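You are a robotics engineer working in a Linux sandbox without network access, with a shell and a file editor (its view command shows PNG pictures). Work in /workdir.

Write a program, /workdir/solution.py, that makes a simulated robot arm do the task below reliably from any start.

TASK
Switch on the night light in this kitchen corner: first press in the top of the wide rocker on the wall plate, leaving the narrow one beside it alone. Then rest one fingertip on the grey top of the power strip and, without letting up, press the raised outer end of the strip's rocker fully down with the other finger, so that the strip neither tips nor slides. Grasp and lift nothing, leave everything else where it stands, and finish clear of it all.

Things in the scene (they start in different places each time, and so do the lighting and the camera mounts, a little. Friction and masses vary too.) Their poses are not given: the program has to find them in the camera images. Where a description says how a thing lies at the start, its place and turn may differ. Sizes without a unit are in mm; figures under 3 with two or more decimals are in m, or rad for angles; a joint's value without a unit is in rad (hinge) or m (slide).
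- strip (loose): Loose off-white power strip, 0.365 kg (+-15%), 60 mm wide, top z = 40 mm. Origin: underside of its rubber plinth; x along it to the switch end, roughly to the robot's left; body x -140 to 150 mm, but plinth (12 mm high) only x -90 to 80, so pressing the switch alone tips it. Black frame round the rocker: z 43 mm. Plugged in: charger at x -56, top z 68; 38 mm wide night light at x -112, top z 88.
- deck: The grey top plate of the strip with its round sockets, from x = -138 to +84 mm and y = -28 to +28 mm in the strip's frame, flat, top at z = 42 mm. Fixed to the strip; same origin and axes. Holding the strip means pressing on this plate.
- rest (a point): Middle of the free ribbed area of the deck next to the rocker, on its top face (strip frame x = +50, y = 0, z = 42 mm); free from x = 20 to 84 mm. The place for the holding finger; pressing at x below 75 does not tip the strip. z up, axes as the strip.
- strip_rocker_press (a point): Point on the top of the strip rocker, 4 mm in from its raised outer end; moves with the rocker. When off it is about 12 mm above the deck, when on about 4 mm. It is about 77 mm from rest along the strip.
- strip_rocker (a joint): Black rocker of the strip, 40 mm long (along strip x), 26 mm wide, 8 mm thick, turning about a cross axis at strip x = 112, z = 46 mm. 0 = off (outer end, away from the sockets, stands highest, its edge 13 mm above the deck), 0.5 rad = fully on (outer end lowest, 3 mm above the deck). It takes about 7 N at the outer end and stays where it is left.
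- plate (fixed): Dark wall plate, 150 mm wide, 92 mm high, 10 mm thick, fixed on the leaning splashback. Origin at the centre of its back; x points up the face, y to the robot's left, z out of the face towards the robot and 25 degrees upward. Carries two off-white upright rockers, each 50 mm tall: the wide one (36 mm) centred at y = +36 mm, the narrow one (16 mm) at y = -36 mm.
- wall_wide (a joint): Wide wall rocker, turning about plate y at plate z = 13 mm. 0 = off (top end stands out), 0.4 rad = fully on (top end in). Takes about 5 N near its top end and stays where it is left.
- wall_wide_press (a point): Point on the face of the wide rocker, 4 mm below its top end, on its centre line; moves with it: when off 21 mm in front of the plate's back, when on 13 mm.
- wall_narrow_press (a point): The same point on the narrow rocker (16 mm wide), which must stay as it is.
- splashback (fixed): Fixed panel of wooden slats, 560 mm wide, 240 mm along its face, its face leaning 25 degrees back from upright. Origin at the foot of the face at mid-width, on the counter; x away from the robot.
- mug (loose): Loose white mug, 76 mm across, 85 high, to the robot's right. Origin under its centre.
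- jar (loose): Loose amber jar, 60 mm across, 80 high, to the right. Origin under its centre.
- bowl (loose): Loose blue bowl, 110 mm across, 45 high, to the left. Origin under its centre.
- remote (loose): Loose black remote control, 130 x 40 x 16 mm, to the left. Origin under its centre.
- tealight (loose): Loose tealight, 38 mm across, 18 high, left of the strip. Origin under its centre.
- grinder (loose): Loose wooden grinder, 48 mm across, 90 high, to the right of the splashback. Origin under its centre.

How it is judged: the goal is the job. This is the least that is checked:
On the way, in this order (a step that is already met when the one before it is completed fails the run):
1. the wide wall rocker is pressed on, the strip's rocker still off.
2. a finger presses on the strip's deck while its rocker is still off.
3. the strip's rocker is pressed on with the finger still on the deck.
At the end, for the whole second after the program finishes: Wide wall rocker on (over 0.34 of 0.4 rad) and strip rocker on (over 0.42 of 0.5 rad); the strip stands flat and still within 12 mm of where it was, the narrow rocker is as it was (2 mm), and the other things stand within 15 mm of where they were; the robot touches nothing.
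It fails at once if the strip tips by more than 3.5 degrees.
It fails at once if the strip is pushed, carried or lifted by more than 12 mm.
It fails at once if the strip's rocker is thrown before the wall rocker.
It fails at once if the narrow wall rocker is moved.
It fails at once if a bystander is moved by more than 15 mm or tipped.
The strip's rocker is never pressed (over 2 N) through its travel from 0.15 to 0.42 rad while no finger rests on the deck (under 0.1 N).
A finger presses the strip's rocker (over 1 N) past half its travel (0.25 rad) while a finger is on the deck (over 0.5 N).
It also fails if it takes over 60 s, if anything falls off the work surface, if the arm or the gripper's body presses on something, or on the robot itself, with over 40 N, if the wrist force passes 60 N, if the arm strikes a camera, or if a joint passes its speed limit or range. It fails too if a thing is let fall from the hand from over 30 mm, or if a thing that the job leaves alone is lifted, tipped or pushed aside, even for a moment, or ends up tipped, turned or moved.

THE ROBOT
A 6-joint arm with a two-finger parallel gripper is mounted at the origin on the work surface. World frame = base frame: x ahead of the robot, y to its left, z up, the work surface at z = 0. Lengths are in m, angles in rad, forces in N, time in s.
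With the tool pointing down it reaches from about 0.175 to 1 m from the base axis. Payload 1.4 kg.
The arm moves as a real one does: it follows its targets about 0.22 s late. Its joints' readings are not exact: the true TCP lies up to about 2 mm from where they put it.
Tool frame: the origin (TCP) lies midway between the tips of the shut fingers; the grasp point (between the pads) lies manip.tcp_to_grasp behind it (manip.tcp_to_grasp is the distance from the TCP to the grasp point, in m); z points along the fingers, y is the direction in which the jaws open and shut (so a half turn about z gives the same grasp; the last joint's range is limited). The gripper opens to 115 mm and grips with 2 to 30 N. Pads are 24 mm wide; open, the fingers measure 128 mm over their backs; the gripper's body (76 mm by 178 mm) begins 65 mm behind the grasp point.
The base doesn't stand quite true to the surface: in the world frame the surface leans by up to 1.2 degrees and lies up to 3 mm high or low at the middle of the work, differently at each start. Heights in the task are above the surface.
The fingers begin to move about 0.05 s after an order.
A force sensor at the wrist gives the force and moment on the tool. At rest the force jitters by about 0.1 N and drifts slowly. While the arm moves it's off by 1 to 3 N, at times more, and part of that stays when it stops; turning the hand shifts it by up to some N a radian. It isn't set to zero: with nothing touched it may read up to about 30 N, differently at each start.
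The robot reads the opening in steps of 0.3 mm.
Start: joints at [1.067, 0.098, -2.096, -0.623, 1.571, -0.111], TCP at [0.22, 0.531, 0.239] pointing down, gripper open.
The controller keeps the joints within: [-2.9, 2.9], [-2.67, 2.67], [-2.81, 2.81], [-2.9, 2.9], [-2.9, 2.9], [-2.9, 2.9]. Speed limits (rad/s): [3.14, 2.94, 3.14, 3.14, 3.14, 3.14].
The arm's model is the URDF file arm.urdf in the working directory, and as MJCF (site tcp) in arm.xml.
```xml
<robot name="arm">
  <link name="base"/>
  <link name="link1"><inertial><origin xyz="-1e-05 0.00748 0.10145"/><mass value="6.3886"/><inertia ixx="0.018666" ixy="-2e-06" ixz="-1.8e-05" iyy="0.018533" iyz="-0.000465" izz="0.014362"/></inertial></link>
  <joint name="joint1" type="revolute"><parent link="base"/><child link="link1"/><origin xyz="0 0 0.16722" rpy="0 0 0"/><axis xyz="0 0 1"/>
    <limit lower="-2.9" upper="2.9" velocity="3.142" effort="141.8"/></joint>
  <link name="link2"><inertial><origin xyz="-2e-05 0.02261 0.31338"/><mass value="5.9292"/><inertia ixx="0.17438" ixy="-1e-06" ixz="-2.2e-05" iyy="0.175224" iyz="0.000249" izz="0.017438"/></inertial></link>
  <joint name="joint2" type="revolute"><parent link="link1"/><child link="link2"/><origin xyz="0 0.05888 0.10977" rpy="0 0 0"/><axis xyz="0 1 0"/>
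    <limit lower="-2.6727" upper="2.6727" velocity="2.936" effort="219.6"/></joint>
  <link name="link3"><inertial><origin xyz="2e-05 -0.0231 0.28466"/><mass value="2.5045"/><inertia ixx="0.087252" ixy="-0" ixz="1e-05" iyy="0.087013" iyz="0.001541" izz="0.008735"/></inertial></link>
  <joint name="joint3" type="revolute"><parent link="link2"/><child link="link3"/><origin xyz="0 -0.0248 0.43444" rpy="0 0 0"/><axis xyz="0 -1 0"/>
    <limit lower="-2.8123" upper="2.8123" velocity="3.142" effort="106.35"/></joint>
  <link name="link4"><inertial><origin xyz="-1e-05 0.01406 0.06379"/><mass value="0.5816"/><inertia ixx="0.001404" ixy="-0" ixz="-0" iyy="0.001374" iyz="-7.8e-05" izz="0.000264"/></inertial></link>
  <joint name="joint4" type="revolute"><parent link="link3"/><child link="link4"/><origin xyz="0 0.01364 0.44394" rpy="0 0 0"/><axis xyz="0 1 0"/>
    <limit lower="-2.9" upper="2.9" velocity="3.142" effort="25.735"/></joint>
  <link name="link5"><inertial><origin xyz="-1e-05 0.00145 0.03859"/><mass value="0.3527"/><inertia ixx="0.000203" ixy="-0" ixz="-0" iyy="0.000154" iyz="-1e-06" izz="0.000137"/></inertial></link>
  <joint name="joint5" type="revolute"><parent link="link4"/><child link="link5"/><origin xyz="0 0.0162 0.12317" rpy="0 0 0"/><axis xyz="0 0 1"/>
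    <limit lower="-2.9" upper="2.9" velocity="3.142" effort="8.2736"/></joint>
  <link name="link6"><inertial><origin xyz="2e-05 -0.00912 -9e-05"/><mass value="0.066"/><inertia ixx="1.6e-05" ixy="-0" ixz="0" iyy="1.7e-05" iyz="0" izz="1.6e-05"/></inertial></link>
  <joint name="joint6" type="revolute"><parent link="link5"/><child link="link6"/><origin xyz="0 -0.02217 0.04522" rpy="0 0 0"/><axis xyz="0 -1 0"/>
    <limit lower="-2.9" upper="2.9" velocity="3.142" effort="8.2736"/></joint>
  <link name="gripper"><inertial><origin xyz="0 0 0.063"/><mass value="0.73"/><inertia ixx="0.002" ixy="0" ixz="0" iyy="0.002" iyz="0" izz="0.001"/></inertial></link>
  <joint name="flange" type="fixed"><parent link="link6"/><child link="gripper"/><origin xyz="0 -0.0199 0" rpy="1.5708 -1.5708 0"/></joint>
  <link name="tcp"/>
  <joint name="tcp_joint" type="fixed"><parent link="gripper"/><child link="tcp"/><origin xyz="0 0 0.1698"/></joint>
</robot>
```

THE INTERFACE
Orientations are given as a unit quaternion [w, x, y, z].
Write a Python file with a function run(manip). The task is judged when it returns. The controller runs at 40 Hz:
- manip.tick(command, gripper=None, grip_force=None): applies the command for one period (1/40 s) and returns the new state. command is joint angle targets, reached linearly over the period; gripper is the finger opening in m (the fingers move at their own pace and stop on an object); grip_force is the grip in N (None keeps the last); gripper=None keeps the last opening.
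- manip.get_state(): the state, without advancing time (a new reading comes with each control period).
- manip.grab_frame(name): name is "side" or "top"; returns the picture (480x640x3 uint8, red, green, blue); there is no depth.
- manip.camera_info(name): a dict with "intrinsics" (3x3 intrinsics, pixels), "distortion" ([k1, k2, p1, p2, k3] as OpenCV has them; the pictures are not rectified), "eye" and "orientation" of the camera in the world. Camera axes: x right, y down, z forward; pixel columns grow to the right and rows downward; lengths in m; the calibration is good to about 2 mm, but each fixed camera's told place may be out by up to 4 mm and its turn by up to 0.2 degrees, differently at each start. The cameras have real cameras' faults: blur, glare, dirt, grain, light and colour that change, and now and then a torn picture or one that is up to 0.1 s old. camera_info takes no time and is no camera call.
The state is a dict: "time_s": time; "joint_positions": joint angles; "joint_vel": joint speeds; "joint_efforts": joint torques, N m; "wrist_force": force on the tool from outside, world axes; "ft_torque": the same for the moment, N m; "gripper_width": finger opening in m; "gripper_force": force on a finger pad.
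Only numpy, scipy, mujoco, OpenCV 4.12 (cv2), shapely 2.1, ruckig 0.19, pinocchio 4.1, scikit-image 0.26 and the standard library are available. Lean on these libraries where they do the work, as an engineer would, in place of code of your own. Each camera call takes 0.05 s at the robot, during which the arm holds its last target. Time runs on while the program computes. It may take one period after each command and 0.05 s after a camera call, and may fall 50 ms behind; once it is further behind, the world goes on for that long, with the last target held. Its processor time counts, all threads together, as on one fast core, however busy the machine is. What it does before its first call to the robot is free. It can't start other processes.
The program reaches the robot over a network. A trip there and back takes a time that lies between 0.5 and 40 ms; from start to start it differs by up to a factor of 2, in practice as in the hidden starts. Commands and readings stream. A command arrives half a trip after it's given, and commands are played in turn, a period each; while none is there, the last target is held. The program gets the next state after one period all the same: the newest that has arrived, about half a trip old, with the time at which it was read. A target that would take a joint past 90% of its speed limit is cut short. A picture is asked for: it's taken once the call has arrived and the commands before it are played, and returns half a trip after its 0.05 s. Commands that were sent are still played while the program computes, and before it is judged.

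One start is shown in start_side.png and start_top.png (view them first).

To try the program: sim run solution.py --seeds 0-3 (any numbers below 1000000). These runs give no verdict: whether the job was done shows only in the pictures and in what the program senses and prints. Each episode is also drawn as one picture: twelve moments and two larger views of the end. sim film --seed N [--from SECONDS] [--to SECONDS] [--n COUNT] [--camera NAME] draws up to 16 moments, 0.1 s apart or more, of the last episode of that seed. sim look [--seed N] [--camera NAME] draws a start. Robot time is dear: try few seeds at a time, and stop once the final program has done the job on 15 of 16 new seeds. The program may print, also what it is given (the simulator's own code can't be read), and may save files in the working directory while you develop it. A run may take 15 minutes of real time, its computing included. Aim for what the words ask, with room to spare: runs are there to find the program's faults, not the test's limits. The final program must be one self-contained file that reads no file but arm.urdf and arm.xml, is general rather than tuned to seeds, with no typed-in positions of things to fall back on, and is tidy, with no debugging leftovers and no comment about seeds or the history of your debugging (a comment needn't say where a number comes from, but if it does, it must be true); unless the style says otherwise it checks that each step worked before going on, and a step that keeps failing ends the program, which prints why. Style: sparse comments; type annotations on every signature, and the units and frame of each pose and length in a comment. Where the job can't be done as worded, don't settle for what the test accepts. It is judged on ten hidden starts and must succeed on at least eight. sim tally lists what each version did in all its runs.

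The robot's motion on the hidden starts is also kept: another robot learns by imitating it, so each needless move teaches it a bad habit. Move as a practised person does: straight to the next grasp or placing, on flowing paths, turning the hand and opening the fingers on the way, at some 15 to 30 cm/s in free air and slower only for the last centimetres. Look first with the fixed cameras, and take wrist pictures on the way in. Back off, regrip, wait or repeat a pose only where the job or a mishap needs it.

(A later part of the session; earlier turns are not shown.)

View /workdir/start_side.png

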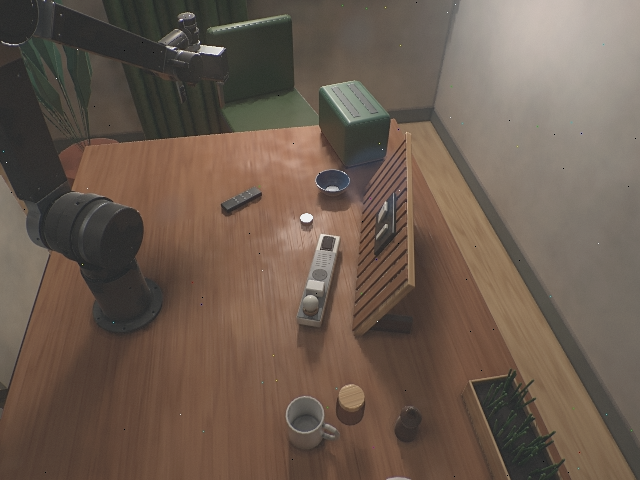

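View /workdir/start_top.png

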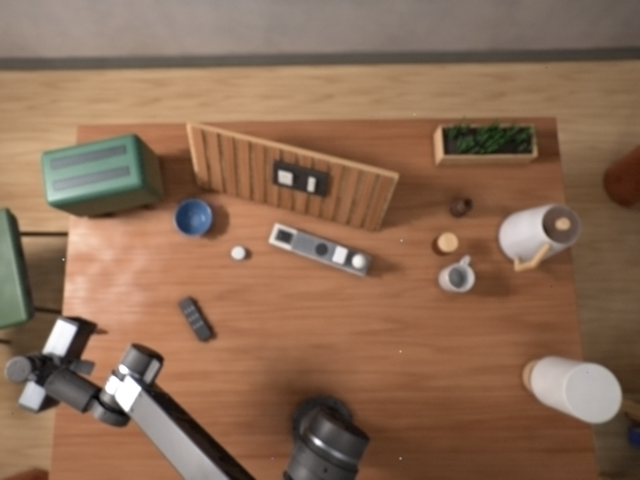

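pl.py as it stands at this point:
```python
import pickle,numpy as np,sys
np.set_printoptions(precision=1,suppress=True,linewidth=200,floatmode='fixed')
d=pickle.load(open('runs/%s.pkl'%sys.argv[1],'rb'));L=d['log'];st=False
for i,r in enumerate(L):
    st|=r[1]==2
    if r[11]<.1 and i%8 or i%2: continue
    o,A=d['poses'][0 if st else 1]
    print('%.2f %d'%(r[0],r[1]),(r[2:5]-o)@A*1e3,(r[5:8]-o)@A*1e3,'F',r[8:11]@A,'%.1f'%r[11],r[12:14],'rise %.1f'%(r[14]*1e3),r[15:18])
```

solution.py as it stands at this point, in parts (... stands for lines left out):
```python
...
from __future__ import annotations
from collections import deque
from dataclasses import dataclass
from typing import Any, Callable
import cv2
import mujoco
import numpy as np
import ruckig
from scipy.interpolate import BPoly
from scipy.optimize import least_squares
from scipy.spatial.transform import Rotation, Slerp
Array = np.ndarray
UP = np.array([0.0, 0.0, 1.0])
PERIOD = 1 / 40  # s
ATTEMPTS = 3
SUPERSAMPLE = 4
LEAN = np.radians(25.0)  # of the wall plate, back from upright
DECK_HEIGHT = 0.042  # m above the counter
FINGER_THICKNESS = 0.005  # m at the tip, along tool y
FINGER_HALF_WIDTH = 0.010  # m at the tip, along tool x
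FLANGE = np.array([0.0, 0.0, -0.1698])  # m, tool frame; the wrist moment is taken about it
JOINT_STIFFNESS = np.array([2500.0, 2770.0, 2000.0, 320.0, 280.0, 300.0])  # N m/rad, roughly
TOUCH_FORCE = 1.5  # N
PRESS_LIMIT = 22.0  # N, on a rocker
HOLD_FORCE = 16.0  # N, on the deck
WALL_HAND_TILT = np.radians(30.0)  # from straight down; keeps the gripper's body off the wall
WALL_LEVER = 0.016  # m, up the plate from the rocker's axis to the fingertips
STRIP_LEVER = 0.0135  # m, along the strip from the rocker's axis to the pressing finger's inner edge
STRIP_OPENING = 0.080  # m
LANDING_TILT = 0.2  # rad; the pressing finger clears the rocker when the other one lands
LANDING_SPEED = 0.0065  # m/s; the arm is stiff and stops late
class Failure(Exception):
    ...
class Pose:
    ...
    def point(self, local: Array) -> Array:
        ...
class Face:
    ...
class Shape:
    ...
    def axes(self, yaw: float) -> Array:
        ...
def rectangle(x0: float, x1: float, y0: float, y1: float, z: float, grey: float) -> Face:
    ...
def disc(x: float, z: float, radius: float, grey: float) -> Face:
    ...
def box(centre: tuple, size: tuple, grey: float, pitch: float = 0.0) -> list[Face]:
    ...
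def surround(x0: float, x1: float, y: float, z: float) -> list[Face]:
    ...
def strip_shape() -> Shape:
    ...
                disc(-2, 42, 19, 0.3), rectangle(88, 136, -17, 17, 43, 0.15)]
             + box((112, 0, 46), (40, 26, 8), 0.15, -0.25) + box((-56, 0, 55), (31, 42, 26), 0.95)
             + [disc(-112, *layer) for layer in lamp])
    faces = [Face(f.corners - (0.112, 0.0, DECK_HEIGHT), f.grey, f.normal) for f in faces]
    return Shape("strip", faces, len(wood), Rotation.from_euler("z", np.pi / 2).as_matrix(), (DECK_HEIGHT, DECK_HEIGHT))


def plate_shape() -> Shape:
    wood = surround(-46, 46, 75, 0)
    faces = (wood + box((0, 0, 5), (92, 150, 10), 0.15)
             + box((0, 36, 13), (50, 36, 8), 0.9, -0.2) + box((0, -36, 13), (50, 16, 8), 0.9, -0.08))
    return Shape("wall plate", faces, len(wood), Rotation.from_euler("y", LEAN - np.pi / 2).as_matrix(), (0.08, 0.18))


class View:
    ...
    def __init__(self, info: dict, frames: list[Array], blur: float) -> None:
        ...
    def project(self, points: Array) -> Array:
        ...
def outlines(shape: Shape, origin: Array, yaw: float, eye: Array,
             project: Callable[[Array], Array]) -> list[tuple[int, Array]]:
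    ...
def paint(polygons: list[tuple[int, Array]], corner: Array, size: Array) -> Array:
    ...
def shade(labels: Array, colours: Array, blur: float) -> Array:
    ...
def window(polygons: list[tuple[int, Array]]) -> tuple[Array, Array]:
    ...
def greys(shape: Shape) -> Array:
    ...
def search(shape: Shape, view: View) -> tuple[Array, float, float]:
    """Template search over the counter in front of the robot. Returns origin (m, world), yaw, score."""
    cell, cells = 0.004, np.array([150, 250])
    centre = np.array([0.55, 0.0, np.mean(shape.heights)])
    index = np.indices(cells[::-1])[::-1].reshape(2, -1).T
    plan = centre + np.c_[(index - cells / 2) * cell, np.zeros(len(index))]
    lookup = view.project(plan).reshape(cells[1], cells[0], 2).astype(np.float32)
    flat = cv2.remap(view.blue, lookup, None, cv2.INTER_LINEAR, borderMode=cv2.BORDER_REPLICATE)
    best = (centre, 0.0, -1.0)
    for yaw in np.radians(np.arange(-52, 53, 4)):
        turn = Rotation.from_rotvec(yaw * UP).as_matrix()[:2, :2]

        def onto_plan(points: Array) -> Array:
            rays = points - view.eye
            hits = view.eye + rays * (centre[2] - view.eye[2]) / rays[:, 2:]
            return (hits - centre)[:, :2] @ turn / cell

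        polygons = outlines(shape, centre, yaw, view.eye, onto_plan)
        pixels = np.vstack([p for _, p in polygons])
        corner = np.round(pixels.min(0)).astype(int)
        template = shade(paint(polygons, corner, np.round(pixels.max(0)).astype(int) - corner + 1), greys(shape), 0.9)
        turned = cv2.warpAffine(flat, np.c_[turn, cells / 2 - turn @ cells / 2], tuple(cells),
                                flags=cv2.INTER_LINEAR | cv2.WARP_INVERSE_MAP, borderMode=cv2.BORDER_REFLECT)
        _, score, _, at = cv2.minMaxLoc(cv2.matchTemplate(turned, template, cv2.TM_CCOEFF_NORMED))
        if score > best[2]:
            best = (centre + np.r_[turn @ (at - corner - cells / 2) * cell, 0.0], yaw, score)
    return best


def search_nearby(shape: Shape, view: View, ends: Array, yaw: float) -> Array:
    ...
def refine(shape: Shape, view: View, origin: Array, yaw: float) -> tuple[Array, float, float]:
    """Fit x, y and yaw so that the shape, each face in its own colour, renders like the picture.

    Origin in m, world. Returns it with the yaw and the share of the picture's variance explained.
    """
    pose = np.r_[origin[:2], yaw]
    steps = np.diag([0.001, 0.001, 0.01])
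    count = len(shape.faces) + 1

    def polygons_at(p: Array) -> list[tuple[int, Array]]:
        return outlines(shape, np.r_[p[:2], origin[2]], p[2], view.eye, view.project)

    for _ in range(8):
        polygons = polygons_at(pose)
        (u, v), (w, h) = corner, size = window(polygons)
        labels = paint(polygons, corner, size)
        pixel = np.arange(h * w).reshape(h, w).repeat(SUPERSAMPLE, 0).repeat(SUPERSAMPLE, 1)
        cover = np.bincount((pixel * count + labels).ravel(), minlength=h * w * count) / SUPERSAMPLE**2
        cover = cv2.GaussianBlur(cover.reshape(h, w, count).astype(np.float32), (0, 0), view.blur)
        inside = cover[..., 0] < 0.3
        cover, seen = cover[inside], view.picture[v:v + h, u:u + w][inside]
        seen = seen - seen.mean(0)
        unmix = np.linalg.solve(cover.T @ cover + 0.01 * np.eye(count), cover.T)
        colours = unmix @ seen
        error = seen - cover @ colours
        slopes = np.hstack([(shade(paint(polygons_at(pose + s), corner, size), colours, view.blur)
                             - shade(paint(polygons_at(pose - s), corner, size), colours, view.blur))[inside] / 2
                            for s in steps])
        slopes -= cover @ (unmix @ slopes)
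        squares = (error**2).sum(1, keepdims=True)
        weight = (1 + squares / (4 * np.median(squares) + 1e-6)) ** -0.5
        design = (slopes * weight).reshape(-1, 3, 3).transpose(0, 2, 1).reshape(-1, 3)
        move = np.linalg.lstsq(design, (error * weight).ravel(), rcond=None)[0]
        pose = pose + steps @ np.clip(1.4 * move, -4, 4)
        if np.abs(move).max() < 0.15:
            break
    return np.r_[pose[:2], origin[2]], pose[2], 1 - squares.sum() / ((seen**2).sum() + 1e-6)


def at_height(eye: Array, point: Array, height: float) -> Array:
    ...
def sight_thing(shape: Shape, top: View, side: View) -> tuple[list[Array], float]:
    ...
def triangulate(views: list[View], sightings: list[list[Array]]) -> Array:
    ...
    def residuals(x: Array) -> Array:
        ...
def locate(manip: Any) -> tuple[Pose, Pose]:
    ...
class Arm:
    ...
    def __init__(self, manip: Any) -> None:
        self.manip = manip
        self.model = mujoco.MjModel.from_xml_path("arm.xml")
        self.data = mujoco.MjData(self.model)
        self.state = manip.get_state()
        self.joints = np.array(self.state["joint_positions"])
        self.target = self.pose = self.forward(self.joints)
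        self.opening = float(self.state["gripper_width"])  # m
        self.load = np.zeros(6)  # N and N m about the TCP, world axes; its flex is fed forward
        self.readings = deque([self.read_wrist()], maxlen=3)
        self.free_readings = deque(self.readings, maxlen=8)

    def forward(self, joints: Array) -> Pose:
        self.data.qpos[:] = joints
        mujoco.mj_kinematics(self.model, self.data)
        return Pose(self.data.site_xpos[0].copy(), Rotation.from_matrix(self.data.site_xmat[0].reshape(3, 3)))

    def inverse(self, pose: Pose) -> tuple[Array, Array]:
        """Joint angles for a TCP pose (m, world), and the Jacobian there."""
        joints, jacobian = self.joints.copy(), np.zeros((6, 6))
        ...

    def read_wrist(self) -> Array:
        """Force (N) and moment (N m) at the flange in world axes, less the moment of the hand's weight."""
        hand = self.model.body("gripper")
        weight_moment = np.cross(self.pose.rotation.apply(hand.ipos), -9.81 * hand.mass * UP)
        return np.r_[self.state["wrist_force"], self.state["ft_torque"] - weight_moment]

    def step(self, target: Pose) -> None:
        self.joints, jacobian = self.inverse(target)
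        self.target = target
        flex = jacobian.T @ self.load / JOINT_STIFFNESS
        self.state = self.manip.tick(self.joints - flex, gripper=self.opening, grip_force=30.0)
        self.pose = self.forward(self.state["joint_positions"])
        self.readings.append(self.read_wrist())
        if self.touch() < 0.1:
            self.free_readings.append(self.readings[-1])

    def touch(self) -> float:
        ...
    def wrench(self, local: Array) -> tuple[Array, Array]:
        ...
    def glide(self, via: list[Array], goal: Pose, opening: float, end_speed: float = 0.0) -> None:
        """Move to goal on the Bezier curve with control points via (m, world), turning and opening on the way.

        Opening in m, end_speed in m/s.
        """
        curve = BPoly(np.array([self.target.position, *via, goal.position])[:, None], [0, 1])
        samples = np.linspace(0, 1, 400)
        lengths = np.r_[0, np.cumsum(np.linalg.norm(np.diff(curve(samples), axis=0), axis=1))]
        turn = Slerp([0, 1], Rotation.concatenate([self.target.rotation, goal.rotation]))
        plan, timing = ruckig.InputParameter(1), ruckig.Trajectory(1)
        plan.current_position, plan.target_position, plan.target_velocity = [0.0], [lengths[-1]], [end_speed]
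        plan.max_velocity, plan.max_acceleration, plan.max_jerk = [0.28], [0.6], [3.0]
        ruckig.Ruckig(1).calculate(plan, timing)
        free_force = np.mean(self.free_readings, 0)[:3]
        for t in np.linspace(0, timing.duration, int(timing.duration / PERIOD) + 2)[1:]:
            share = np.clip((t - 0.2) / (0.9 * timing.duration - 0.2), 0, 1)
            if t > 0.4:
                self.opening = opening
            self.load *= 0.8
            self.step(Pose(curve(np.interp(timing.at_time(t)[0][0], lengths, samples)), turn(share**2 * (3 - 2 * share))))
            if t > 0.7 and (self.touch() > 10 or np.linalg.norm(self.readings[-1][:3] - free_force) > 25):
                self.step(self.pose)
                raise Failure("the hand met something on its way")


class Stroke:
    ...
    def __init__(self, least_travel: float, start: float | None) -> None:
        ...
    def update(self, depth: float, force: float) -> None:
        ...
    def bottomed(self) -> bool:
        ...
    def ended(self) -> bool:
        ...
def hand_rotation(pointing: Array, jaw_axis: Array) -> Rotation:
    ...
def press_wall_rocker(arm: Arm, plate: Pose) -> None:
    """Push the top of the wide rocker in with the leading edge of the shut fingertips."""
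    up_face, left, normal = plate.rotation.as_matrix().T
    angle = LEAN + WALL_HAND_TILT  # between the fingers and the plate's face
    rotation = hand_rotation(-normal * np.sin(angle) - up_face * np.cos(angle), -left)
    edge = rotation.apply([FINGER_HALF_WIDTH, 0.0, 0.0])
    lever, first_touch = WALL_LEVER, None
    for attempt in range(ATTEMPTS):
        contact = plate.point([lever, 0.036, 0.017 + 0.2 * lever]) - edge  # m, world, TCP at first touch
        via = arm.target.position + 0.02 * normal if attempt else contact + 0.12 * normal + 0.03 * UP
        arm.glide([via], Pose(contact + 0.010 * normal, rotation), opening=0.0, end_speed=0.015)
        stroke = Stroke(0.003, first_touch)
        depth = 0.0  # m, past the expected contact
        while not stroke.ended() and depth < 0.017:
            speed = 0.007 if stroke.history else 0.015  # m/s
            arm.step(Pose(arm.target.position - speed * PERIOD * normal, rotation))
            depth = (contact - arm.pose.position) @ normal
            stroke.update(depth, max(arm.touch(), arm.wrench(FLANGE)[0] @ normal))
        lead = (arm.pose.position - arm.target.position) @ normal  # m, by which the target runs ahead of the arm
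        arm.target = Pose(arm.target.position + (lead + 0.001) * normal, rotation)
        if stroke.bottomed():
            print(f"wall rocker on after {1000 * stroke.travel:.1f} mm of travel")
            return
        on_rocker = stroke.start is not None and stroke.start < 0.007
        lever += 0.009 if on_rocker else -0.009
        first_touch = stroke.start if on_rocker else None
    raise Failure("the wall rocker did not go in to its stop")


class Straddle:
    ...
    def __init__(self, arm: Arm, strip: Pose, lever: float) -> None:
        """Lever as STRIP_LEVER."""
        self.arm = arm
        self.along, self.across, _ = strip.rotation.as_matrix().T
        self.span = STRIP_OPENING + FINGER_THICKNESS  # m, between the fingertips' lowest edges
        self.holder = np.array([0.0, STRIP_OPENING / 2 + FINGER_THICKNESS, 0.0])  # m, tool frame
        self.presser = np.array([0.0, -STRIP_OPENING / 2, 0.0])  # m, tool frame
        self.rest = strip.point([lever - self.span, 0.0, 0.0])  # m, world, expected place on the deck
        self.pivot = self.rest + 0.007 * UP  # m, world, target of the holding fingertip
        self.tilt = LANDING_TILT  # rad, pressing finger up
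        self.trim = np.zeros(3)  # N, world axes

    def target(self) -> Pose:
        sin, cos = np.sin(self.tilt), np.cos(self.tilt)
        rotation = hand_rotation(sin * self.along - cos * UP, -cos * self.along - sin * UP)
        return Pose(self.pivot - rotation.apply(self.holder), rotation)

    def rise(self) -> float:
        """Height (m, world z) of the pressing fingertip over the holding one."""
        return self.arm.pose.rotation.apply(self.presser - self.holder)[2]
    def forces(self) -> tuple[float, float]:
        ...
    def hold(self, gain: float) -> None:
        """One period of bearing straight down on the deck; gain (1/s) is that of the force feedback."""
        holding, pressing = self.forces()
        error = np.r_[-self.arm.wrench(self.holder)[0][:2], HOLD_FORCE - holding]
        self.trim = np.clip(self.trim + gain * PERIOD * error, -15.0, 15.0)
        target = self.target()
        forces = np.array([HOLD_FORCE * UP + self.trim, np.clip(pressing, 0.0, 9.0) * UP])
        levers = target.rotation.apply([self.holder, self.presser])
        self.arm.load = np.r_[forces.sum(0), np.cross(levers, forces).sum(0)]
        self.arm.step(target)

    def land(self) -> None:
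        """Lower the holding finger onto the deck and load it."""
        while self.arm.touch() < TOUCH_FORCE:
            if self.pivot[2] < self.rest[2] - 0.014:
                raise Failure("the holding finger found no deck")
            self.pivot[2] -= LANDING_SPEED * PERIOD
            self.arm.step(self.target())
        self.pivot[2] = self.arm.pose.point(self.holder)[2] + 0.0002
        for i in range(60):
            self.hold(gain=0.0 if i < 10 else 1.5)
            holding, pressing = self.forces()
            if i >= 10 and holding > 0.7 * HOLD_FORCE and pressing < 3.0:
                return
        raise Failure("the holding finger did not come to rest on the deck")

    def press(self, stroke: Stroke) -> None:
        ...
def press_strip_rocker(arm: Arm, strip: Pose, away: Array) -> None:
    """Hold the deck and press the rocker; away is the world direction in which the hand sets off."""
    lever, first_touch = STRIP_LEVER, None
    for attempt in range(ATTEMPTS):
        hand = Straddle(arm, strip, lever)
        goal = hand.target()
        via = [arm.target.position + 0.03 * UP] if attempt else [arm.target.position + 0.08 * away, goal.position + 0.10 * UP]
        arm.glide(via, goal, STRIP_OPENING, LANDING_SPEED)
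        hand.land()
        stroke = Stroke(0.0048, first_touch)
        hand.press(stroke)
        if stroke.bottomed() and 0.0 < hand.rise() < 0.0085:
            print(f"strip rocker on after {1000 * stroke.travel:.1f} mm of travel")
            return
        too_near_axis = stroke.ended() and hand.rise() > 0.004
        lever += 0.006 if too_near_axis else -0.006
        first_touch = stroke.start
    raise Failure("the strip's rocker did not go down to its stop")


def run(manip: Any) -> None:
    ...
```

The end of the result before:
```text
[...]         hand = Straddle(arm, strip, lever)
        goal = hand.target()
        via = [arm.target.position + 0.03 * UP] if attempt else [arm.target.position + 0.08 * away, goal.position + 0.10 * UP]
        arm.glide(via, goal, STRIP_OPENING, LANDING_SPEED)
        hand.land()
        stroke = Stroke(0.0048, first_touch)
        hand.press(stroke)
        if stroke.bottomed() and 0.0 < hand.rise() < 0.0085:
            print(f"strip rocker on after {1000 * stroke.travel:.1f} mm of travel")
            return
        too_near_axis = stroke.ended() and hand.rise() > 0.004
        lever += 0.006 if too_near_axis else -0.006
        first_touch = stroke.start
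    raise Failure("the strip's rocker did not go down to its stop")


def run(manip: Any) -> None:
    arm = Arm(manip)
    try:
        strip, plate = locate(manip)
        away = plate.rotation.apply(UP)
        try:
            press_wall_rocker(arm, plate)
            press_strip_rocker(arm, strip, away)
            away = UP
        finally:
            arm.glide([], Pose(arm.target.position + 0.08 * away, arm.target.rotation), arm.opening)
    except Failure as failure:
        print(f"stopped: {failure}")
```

```bash
cd /workdir; python - <<'E'
s=open('solution.py').read()
def r(a,b):
    global s
    assert a in s,a
    s=s.replace(a,b)
r("""            self.step(Pose(curve(np.interp(timing.at_time(t)[0][0], lengths, samples)), turn(share**2 * (3 - 2 * share))))
""","""            position = curve(np.interp(timing.at_time(t)[0][0], lengths, samples))
            self.step(Pose(position, turn(share**2 * (3 - 2 * share))))
""")
r("""        via = [arm.target.position + 0.03 * UP] if attempt else [arm.target.position + 0.08 * away, goal.position + 0.10 * UP]
""","""        here = arm.target.position  # m, world
        via = [here + 0.03 * UP] if attempt else [here + 0.08 * away, goal.position + 0.10 * UP]
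""")
r("""        depth = 0.0  # m, past the expected contact
        while not stroke.ended() and depth < 0.017:
""","""        while not stroke.ended() and (contact - arm.target.position) @ normal < 0.02:
""")
r("depth = (contact - arm.pose.position) @ normal\n","depth = (contact - arm.pose.position) @ normal  # m, past the expected contact\n")
r("""            holding, pressing = self.forces()
            if holding < 2.0:
                raise Failure("the holding finger came off the deck")
""","""            holding, pressing = self.forces()
            if holding < 2.0:
                raise Failure("the holding finger came off the deck")
            if self.tilt < -0.06:
                raise Failure("something blocks the hand's tilt")
""")
r("    cell, cells = 0.004, np.array([150, 250])\n    centre = np.array([0.55, 0.0, np.mean(shape.heights)])\n","    cell, cells = 0.004, np.array([150, 250])  # m; count along world x and y\n    centre = np.array([0.55, 0.0, np.mean(shape.heights)])  # m, world, middle of the searched area\n")
r("        def onto_plan(points: Array) -> Array:\n",'        def onto_plan(points: Array) -> Array:\n            """World points (m) to cells of the turned plan."""\n')
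r("steps = np.diag([0.001, 0.001, 0.01])\n","steps = np.diag([0.001, 0.001, 0.01])  # m, m, rad\n")
r("def plate_shape() -> Shape:\n",'def plate_shape() -> Shape:\n    """The wall plate, with its origin at the centre of its back; x up the face, z out of it."""\n')
r("    def forward(self, joints: Array) -> Pose:\n",'    def forward(self, joints: Array) -> Pose:\n        """TCP pose (m, world) at the joint angles (rad)."""\n')
r("    def step(self, target: Pose) -> None:\n",'    def step(self, target: Pose) -> None:\n        """Command a TCP pose (m, world) for one period."""\n')
r("    def target(self) -> Pose:\n",'    def target(self) -> Pose:\n        """TCP pose (m, world) for the present pivot and tilt."""\n')
r('"""Lever as STRIP_LEVER."""','"""Strip pose in m, world; lever in m, as STRIP_LEVER."""')
r('''with the leading edge of the shut fingertips."""''','''with the leading edge of the shut fingertips. Plate in m, world."""''')
r('''"""Hold the deck and press the rocker; away is the world direction in which the hand sets off."""''','''"""Hold the deck and press the rocker. Strip in m, world; away is the world direction to set off in."""''')
r("0.0, 0.0])\n    lever, first","0.0, 0.0])  # m, world axes, from the TCP\n    lever, first")
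r("self.pose = self.forward(self.joints)\n","self.pose = self.forward(self.joints)  # m, world: commanded and measured\n")
open('solution.py','w').write(s)
E
awk 'length>120' solution.py; sim run solution.py --seeds 100-107 | grep -v drawn
```

```text
seed 100: ran (12.84 s, 0.18 s of it while the program computed)
  peaks (forces smoothed over 0.04 s; joint_speed as a share of its limit): {'wrist_N': 39.34, 'joint_speed': 0.22}
  printed:
    wall rocker on after 6.6 mm of travel
    strip rocker on after 6.4 mm of travel
seed 101: ran (13.54 s, 0.15 s of it while the program computed)
  peaks (forces smoothed over 0.04 s; joint_speed as a share of its limit): {'wrist_N': 27.1, 'joint_speed': 0.19}
  printed:
    wall rocker on after 7.6 mm of travel
    strip rocker on after 8.0 mm of travel
seed 102: ran (12.33 s, 0.09 s of it while the program computed)
  peaks (forces smoothed over 0.04 s; joint_speed as a share of its limit): {'wrist_N': 28.97, 'joint_speed': 0.25}
  printed:
    wall rocker on after 6.6 mm of travel
    strip rocker on after 8.6 mm of travel
seed 103: ran (18.37 s)
  peaks (forces smoothed over 0.04 s; joint_speed as a share of its limit): {'wrist_N': 30.95, 'joint_speed': 0.2}
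  printed:
    wall rocker on after 7.2 mm of travel
    strip rocker on after 8.8 mm of travel
seed 104: ran (13.36 s, 0.17 s of it while the program computed)
  peaks (forces smoothed over 0.04 s; joint_speed as a share of its limit): {'wrist_N': 33.74, 'joint_speed': 0.26}
  printed:
    wall rocker on after 6.2 mm of travel
    strip rocker on after 8.3 mm of travel
seed 105: ran (12.92 s, 0.21 s of it while the program computed)
  peaks (forces smoothed over 0.04 s; joint_speed as a share of its limit): {'wrist_N': 31.32, 'joint_speed': 0.23}
  printed:
    wall rocker on after 6.0 mm of travel
    strip rocker on after 9.6 mm of travel
seed 106: ran (12.75 s, 0.14 s of it while the program computed)
  peaks (forces smoothed over 0.04 s; joint_speed as a share of its limit): {'wrist_N': 37.32, 'joint_speed': 0.23}
  printed:
    wall rocker on after 6.5 mm of travel
    strip rocker on after 6.9 mm of travel
seed 107: ran (14.12 s, 0.17 s of it while the program computed)
  peaks (forces smoothed over 0.04 s; joint_speed as a share of its limit): {'wrist_N': 38.5, 'joint_speed': 0.18}
  printed:
    wall rocker on after 9.0 mm of travel
    strip rocker on after 6.5 mm of travel
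8 run
```

```bash
cd /workdir; sim film --seed 103 --from 6 --to 18 --n 16 --camera side; ls pics | grep _10
```

```text
picture: /workdir/pics/part_0_103.png
film_32_100.png
film_32_101.png
film_32_102.png
film_32_103.png
film_32_104.png
film_32_105.png
film_32_106.png
film_32_107.png
part_0_103.png
```

View /workdir/pics/part_0_103.png

View /workdir/pics/film_32_103.png

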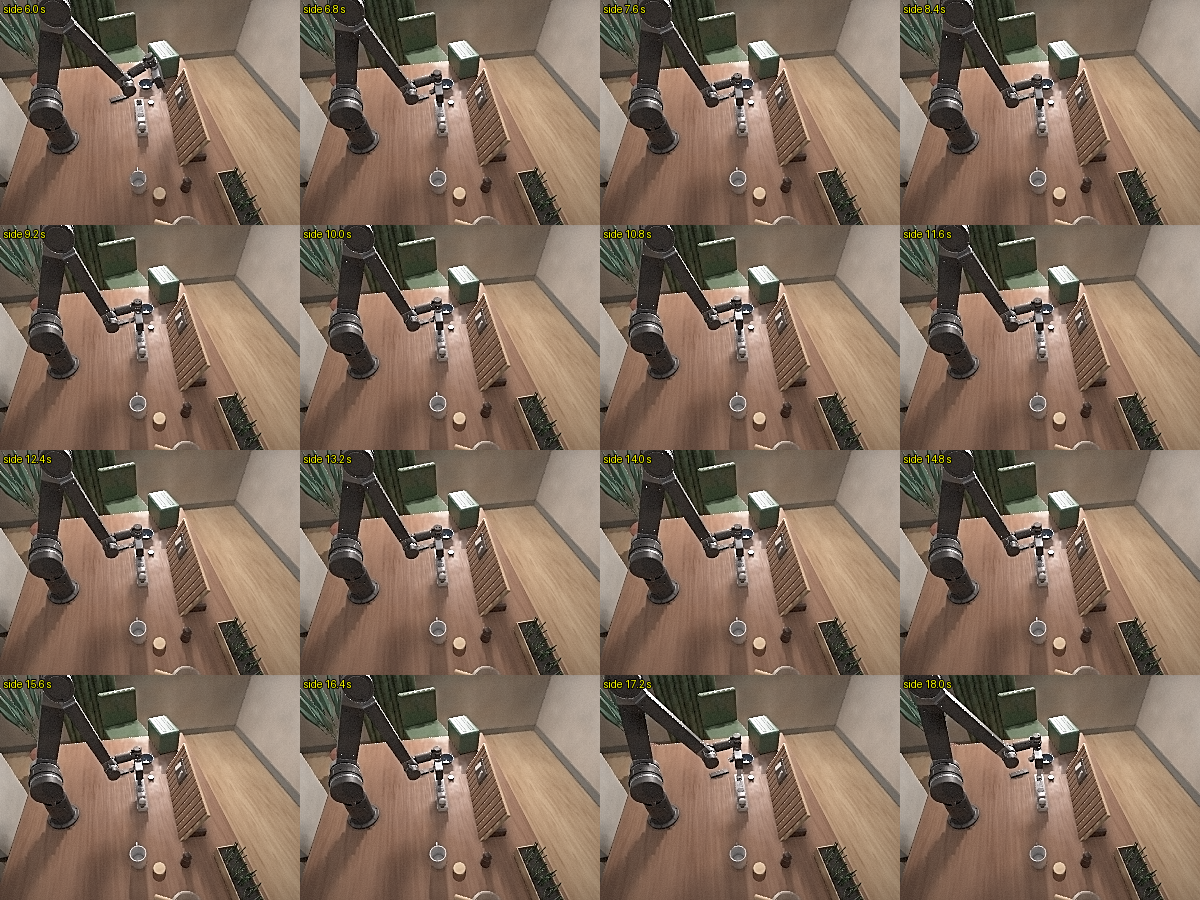

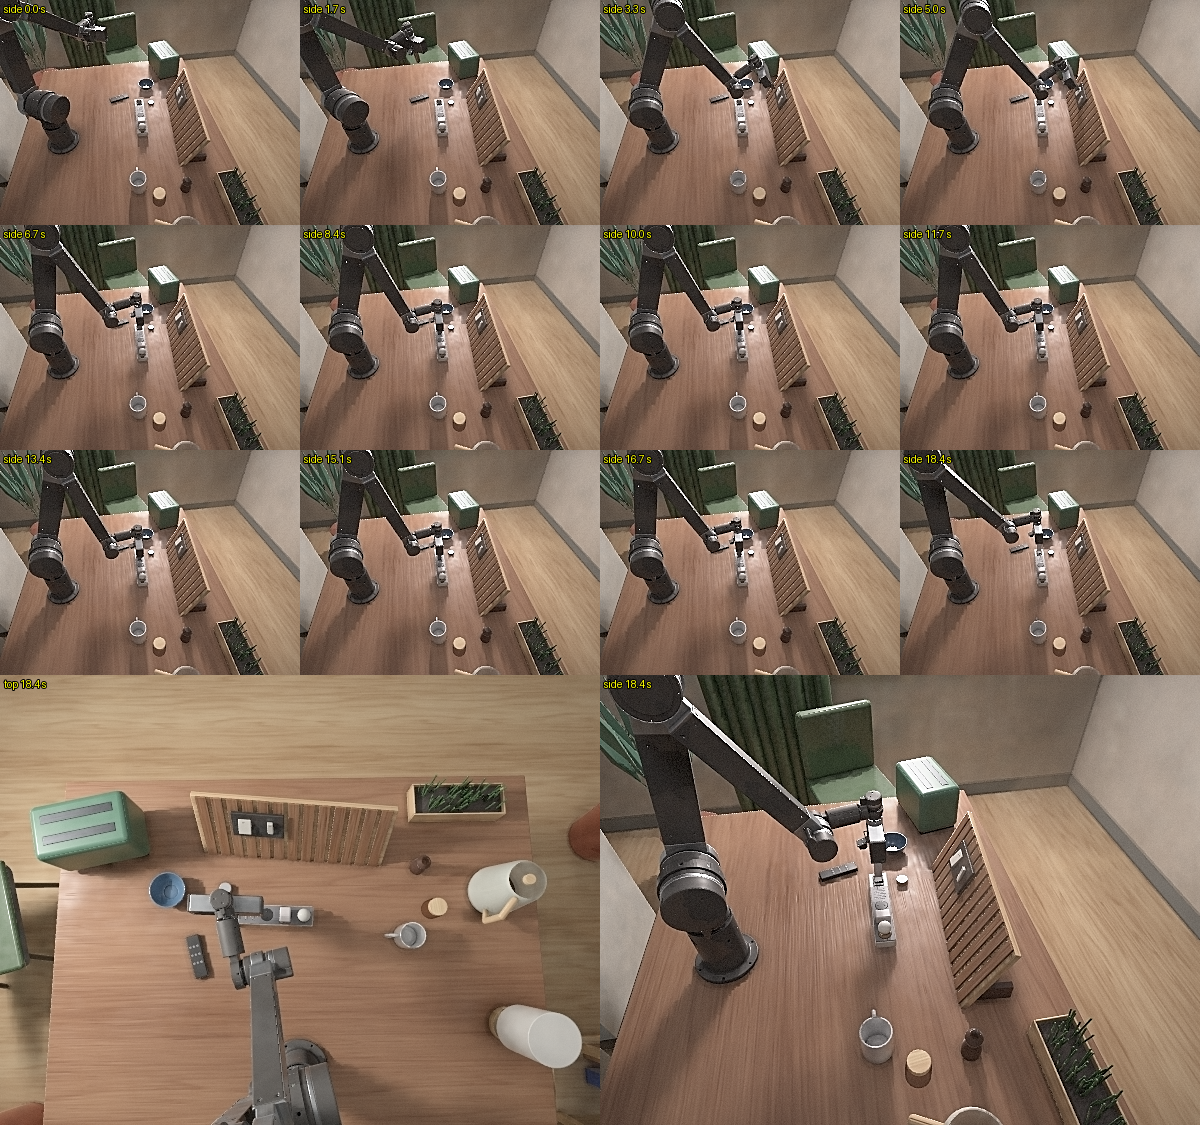

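```bash
cd /workdir; cat solution.py harness.py > t.py; sim run t.py --seeds 103 | tee out.txt; k=$(grep key out.txt | awk '{print $2}'); OMP_NUM_THREADS=1 python chk.py $k; python pl.py $k | awk '$1>7.5 && NR%2'
```

```text
seed 103: ran (20.77 s, 0.17 s of it while the program computed)
  peaks (forces smoothed over 0.04 s; joint_speed as a share of its limit): {'wrist_N': 30.64, 'joint_speed': 0.2}
  printed:
    wall rocker on after 7.2 mm of travel
    strip rocker on after 8.7 mm of travel
    key 319602
seed 103 drawn, picture: /workdir/pics/film_33_103.png
1 run
319602 shift [ 0.1 -0.2] -0.1 deg wall -0.20>0.15 clear 56 wallF 6.6 z 22.7 deck z -2.1 hold 4.3-23.3 lat 10.4/8.4 press 8.2 max 12.5 rise 12.3>3.5
7.62 2 [-27.4   0.0  12.2] [-27.3  -0.2  14.3] F [-0.3 -0.0  0.0] 0.0 [-0.7  0.7] rise 16.9 [0.0 0.0 0.0]
8.02 2 [-27.4   0.0   9.6] [-27.4  -0.0  11.2] F [-0.1 -0.2 -0.1] 0.0 [-0.2  0.2] rise 16.9 [0.0 0.0 0.0]
8.42 2 [-27.4   0.0   7.0] [-27.4  -0.0   8.6] F [-0.1  0.1  0.2] 0.0 [-0.1  0.3] rise 16.9 [0.0 0.0 0.0]
8.72 2 [-27.4   0.0   7.0] [-27.4  -0.1   6.7] F [-0.3  1.2  2.2] 5.2 [2.1 0.1] rise 16.9 [0.0 0.0 0.0]
8.82 2 [-27.4   0.0   7.0] [-27.4  -0.2   6.5] F [-1.8  8.5 14.3] 17.2 [14.8 -0.5] rise 16.9 [0.0 0.0 0.0]
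8.92 2 [-27.4   0.0   7.0] [-27.4  -0.2   6.4] F [-1.9  8.6 19.8] 21.3 [20.0 -0.2] rise 16.9 [0.0 0.0 0.0]
9.02 3 [-27.4  -0.0   6.8] [-27.4  -0.1   6.4] F [-1.6  6.7 22.7] 22.4 [22.6  0.2] rise 16.9 [ 0.9  0.2 -0.7]
9.12 3 [-27.3  -0.0   6.5] [-27.4  -0.1   6.4] F [-0.9  4.2 21.2] 21.2 [20.9  0.3] rise 16.9 [ 1.7  0.3 -1.6]
9.22 3 [-27.2  -0.0   6.1] [-27.4  -0.1   6.3] F [ 1.4  4.4 21.6] 21.8 [21.0  0.6] rise 16.7 [ 2.4  0.3 -2.3]
9.32 3 [-27.2  -0.0   5.8] [-27.4  -0.1   6.1] F [ 2.1  4.1 21.6] 21.4 [20.9  0.7] rise 16.2 [ 3.0  0.0 -3.0]
9.42 3 [-27.1  -0.0   5.4] [-27.3  -0.1   5.7] F [ 2.0  3.7 20.3] 20.7 [19.5  0.8] rise 15.6 [ 3.6 -0.3 -3.7]
9.52 3 [-27.0  -0.0   5.0] [-27.3  -0.1   5.4] F [ 1.5  2.7 19.4] 19.4 [18.0  1.4] rise 15.0 [ 4.1 -0.6 -4.2]
9.62 3 [-27.0  -0.0   4.7] [-27.2  -0.1   5.1] F [ 1.5  2.2 18.1] 17.9 [17.0  1.1] rise 14.3 [ 4.4 -0.8 -4.4]
9.72 3 [-26.9  -0.0   4.3] [-27.2  -0.0   4.7] F [ 1.9  0.9 16.7] 16.3 [16.9 -0.2] rise 13.6 [ 4.7 -1.1 -4.5]
9.82 3 [-26.9  -0.0   4.0] [-27.1  -0.0   4.4] F [ 1.4 -0.1 15.1] 14.3 [14.7  0.4] rise 13.0 [ 4.7 -1.4 -4.6]
9.92 3 [-26.8  -0.0   3.6] [-27.0   0.0   4.1] F [ 1.4 -1.4 12.6] 11.9 [12.7 -0.1] rise 12.3 [ 4.7 -1.6 -4.3]
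10.02 3 [-26.8  -0.0   3.3] [-27.0   0.0   3.7] F [ 1.2 -2.6 10.5] 9.5 [10.4  0.1] rise 11.6 [ 4.4 -1.8 -3.7]
10.12 3 [-26.8  -0.0   2.9] [-26.9   0.0   3.4] F [ 1.3 -3.3  8.9] 9.0 [ 9.2 -0.3] rise 11.0 [ 3.9 -1.9 -2.7]
10.22 3 [-26.7   0.0   2.5] [-26.9   0.1   3.0] F [ 0.9 -2.6  9.9] 9.7 [ 9.9 -0.0] rise 10.3 [ 3.5 -2.1 -1.7]
10.32 3 [-26.7  -0.0   2.2] [-26.8   0.0   2.6] F [ 0.7 -2.5 10.4] 10.2 [10.1  0.3] rise 9.6 [ 3.1 -2.2 -0.8]
10.42 3 [-26.7   0.0   1.8] [-26.8   0.0   2.3] F [ 0.7 -2.4 10.7] 11.0 [11.0 -0.3] rise 9.0 [ 2.7 -2.3  0.0]
10.52 3 [-26.6  -0.0   1.5] [-26.8   0.0   1.9] F [ 0.5 -2.1 11.4] 11.6 [11.6 -0.2] rise 8.3 [ 2.4 -2.3  0.8]
10.62 3 [-26.6  -0.0   1.1] [-26.7   0.0   1.5] F [ 0.6 -1.8 12.0] 12.1 [12.7 -0.7] rise 7.6 [ 2.1 -2.4  1.4]
10.72 3 [-26.6  -0.0   0.7] [-26.7   0.1   1.1] F [ 0.3 -1.4 12.5] 12.6 [12.8 -0.3] rise 6.9 [ 1.8 -2.5  1.9]
10.82 3 [-26.6  -0.0   0.4] [-26.7   0.0   0.8] F [ 0.3 -1.1 12.9] 13.0 [13.5 -0.6] rise 6.2 [ 1.6 -2.5  2.3]
10.92 3 [-26.6   0.0   1.7] [-26.7   0.0   0.4] F [ 0.1 -1.2 13.4] 13.4 [13.8 -0.3] rise 5.6 [ 1.5 -2.5  2.5]
11.02 0 [-26.6  -0.0   1.9] [-26.6   0.0   0.2] F [-2.0 -0.1 15.4] 16.5 [16.2 -0.8] rise 5.3 [ 1.5 -2.5  2.5]
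11.12 0 [-26.7   0.0   4.3] [-26.6  -0.0   0.5] F [-3.7  4.3 21.8] 21.9 [22.7 -0.9] rise 6.0 [ 1.5 -2.5  2.5]
11.22 0 [-26.8   0.0  10.6] [-26.7   0.1   1.0] F [-1.6  1.0 11.1] 5.0 [12.3 -1.2] rise 6.5 [ 1.5 -2.5  2.5]
11.42 0 [-31.7   0.0  19.3] [-26.5   1.2   7.4] F [0.7 0.2 0.1] 0.0 [ 1.5 -1.4] rise 8.2 [ 1.5 -2.5  2.5]
11.82 2 [-33.4   0.0  14.5] [-33.4  -0.0  16.2] F [-0.2 -0.0  0.3] 0.0 [-0.2  0.4] rise 16.2 [0.0 0.0 0.0]
12.22 2 [-33.4   0.0  11.9] [-33.2   0.0  13.5] F [0.2 0.0 0.1] 0.0 [ 0.5 -0.4] rise 16.9 [0.0 0.0 0.0]
12.62 2 [-33.4   0.0   9.3] [-33.4   0.2  10.7] F [-0.2  0.1 -0.2] 0.0 [-0.5  0.3] rise 16.9 [0.0 0.0 0.0]
13.02 2 [-33.4   0.0   6.7] [-33.5   0.4   8.0] F [ 0.0 -0.2 -0.1] 0.0 [-0.0 -0.0] rise 16.9 [0.0 0.0 0.0]
13.27 2 [-33.4   0.0   7.0] [-33.4   0.0   6.7] F [-0.3  1.8  3.2] 6.4 [ 3.3 -0.1] rise 16.9 [0.0 0.0 0.0]
13.37 2 [-33.4   0.0   7.0] [-33.4  -0.1   6.5] F [-2.1  9.1 15.5] 18.2 [15.6 -0.1] rise 16.9 [0.0 0.0 0.0]
13.47 2 [-33.4   0.0   7.0] [-33.4  -0.0   6.4] F [-2.2  9.3 20.7] 22.1 [20.5  0.2] rise 16.9 [0.0 0.0 0.0]
13.57 3 [-33.4   0.0   6.8] [-33.4  -0.0   6.4] F [-2.0  7.6 23.8] 23.7 [23.3  0.6] rise 16.9 [ 1.0  0.2 -0.7]
13.67 3 [-33.3   0.0   6.4] [-33.4   0.0   6.4] F [-1.2  5.2 22.8] 22.6 [22.1  0.6] rise 16.9 [ 2.0  0.4 -1.7]
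13.77 3 [-33.2   0.0   6.1] [-33.5  -0.0   6.3] F [ 0.8  5.2 23.3] 23.3 [21.6  1.8] rise 16.7 [ 2.8  0.4 -2.6]
13.87 3 [-33.2   0.0   5.7] [-33.4   0.0   6.0] F [ 1.6  4.7 22.7] 22.9 [21.3  1.4] rise 16.2 [ 3.5  0.2 -3.5]
13.97 3 [-33.1  -0.0   5.4] [-33.4   0.0   5.7] F [ 1.9  4.2 21.9] 21.9 [20.6  1.2] rise 15.6 [ 4.2 -0.1 -4.2]
14.07 3 [-33.0   0.0   5.0] [-33.3   0.0   5.4] F [ 1.9  3.3 20.4] 20.3 [19.6  0.8] rise 14.9 [ 4.7 -0.4 -4.8]
14.17 3 [-33.0   0.0   4.7] [-33.2   0.1   5.0] F [ 1.4  1.8 18.6] 18.2 [17.1  1.5] rise 14.3 [ 5.2 -0.7 -5.3]
14.27 3 [-32.9   0.0   4.3] [-33.2   0.1   4.7] F [ 1.5  0.9 16.3] 15.9 [15.7  0.6] rise 13.6 [ 5.4 -0.9 -5.4]
14.37 3 [-32.9   0.0   3.9] [-33.1   0.1   4.4] F [ 1.7 -0.3 14.3] 13.5 [14.0  0.4] rise 13.0 [ 5.4 -1.1 -5.2]
14.47 3 [-32.8   0.0   3.6] [-33.0   0.1   4.1] F [ 0.3 -0.9 13.0] 14.1 [9.7 3.3] rise 12.3 [ 5.3 -1.3 -4.7]
14.57 3 [-32.8   0.0   3.2] [-32.9   0.1   3.9] F [-0.8 -1.1 12.7] 12.3 [4.8 7.9] rise 11.7 [ 5.2 -1.2 -3.4]
14.67 3 [-32.8   0.0   2.9] [-32.8   0.2   3.4] F [-0.2 -1.9 14.5] 14.9 [5.3 9.2] rise 11.1 [ 5.0 -1.2 -1.7]
14.77 3 [-32.7   0.0   2.5] [-32.7   0.1   3.0] F [ 0.8 -1.0 19.2] 18.8 [9.8 9.3] rise 10.4 [ 4.7 -1.2 -0.4]
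14.87 3 [-32.7  -0.0   2.1] [-32.7   0.1   2.6] F [ 0.9 -0.4 21.4] 21.3 [11.9  9.6] rise 9.7 [ 4.6 -1.3  0.4]
14.97 3 [-32.7   0.0   1.8] [-32.7   0.1   2.2] F [ 1.3 -1.0 23.0] 23.2 [13.9  9.1] rise 9.0 [ 4.5 -1.5  0.9]
15.07 3 [-32.6   0.0   1.4] [-32.6   0.1   1.8] F [ 1.2 -1.0 24.0] 24.2 [14.8  9.2] rise 8.3 [ 4.3 -1.6  1.2]
15.17 3 [-32.6   0.0   1.2] [-32.6   0.2   1.4] F [ 1.4 -0.4 24.5] 24.9 [16.0  8.5] rise 7.6 [ 4.2 -1.8  1.2]
15.27 3 [-32.6   0.0   1.0] [-32.5   0.2   1.1] F [ 0.9 -0.2 24.8] 25.4 [16.2  8.6] rise 7.0 [ 4.2 -2.0  1.2]
15.37 3 [-32.6   0.0   0.8] [-32.5   0.1   0.8] F [ 0.9 -0.4 24.5] 25.5 [16.6  7.9] rise 6.5 [ 4.1 -2.2  1.2]
15.47 3 [-32.6   0.0   0.6] [-32.5   0.1   0.6] F [ 0.8 -0.3 24.5] 25.4 [16.6  7.9] rise 6.0 [ 4.0 -2.3  1.1]
15.57 3 [-32.6   0.0   0.4] [-32.5   0.1   0.4] F [ 0.9 -0.3 24.0] 25.1 [16.6  7.4] rise 5.6 [ 4.0 -2.4  1.0]
15.67 3 [-32.6  -0.0   0.2] [-32.5   0.2   0.2] F [ 0.7 -0.3 23.5] 24.9 [16.4  7.2] rise 5.2 [ 3.9 -2.5  0.9]
15.77 3 [-32.5  -0.0  -0.0] [-32.4   0.2  -0.0] F [ 0.4 -1.0 22.9] 24.4 [15.8  7.0] rise 4.8 [ 3.9 -2.6  0.8]
15.87 3 [-32.5  -0.0  -0.2] [-32.4   0.1  -0.2] F [ 0.4 -0.9 22.4] 24.2 [15.6  6.8] rise 4.5 [ 3.7 -2.7  0.9]
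15.97 3 [-32.5   0.0  -0.4] [-32.4   0.2  -0.4] F [ 0.3 -0.9 22.0] 24.1 [15.6  6.4] rise 4.1 [ 3.6 -2.7  0.9]
16.07 3 [-32.5   0.0  -0.6] [-32.4   0.1  -0.6] F [-0.8 -0.2 22.8] 25.3 [13.9  8.9] rise 3.7 [ 3.4 -2.7  1.1]
16.17 3 [-32.6   0.0   0.4] [-32.3   0.2  -0.7] F [-0.8  1.1 24.3] 26.7 [12.9 11.4] rise 3.4 [ 3.5 -2.6  1.3]
16.27 0 [-32.6   0.0   0.5] [-32.1   0.1  -0.8] F [-1.2  2.1 27.1] 29.5 [14.7 12.5] rise 3.2 [ 3.5 -2.6  1.3]
16.37 0 [-32.6   0.0   2.0] [-32.3   0.1  -0.7] F [-4.0  4.3 30.5] 32.2 [19.6 10.9] rise 3.6 [ 3.5 -2.6  1.3]
16.47 0 [-32.6   0.0   7.7] [-32.5   0.2  -0.5] F [-1.9  3.2 22.3] 17.6 [17.7  4.7] rise 4.1 [ 3.5 -2.6  1.3]
16.62 0 [-32.6   0.0  26.4] [-33.0   2.0   1.1] F [-0.1 -0.0 -0.3] 0.0 [ 0.1 -0.4] rise 4.2 [ 3.5 -2.6  1.3]
17.02 0 [-32.6   0.0  77.9] [-32.6   0.4  51.6] F [0.1 0.5 0.1] 0.0 [ 0.1 -0.0] rise 4.5 [ 3.5 -2.6  1.3]
```

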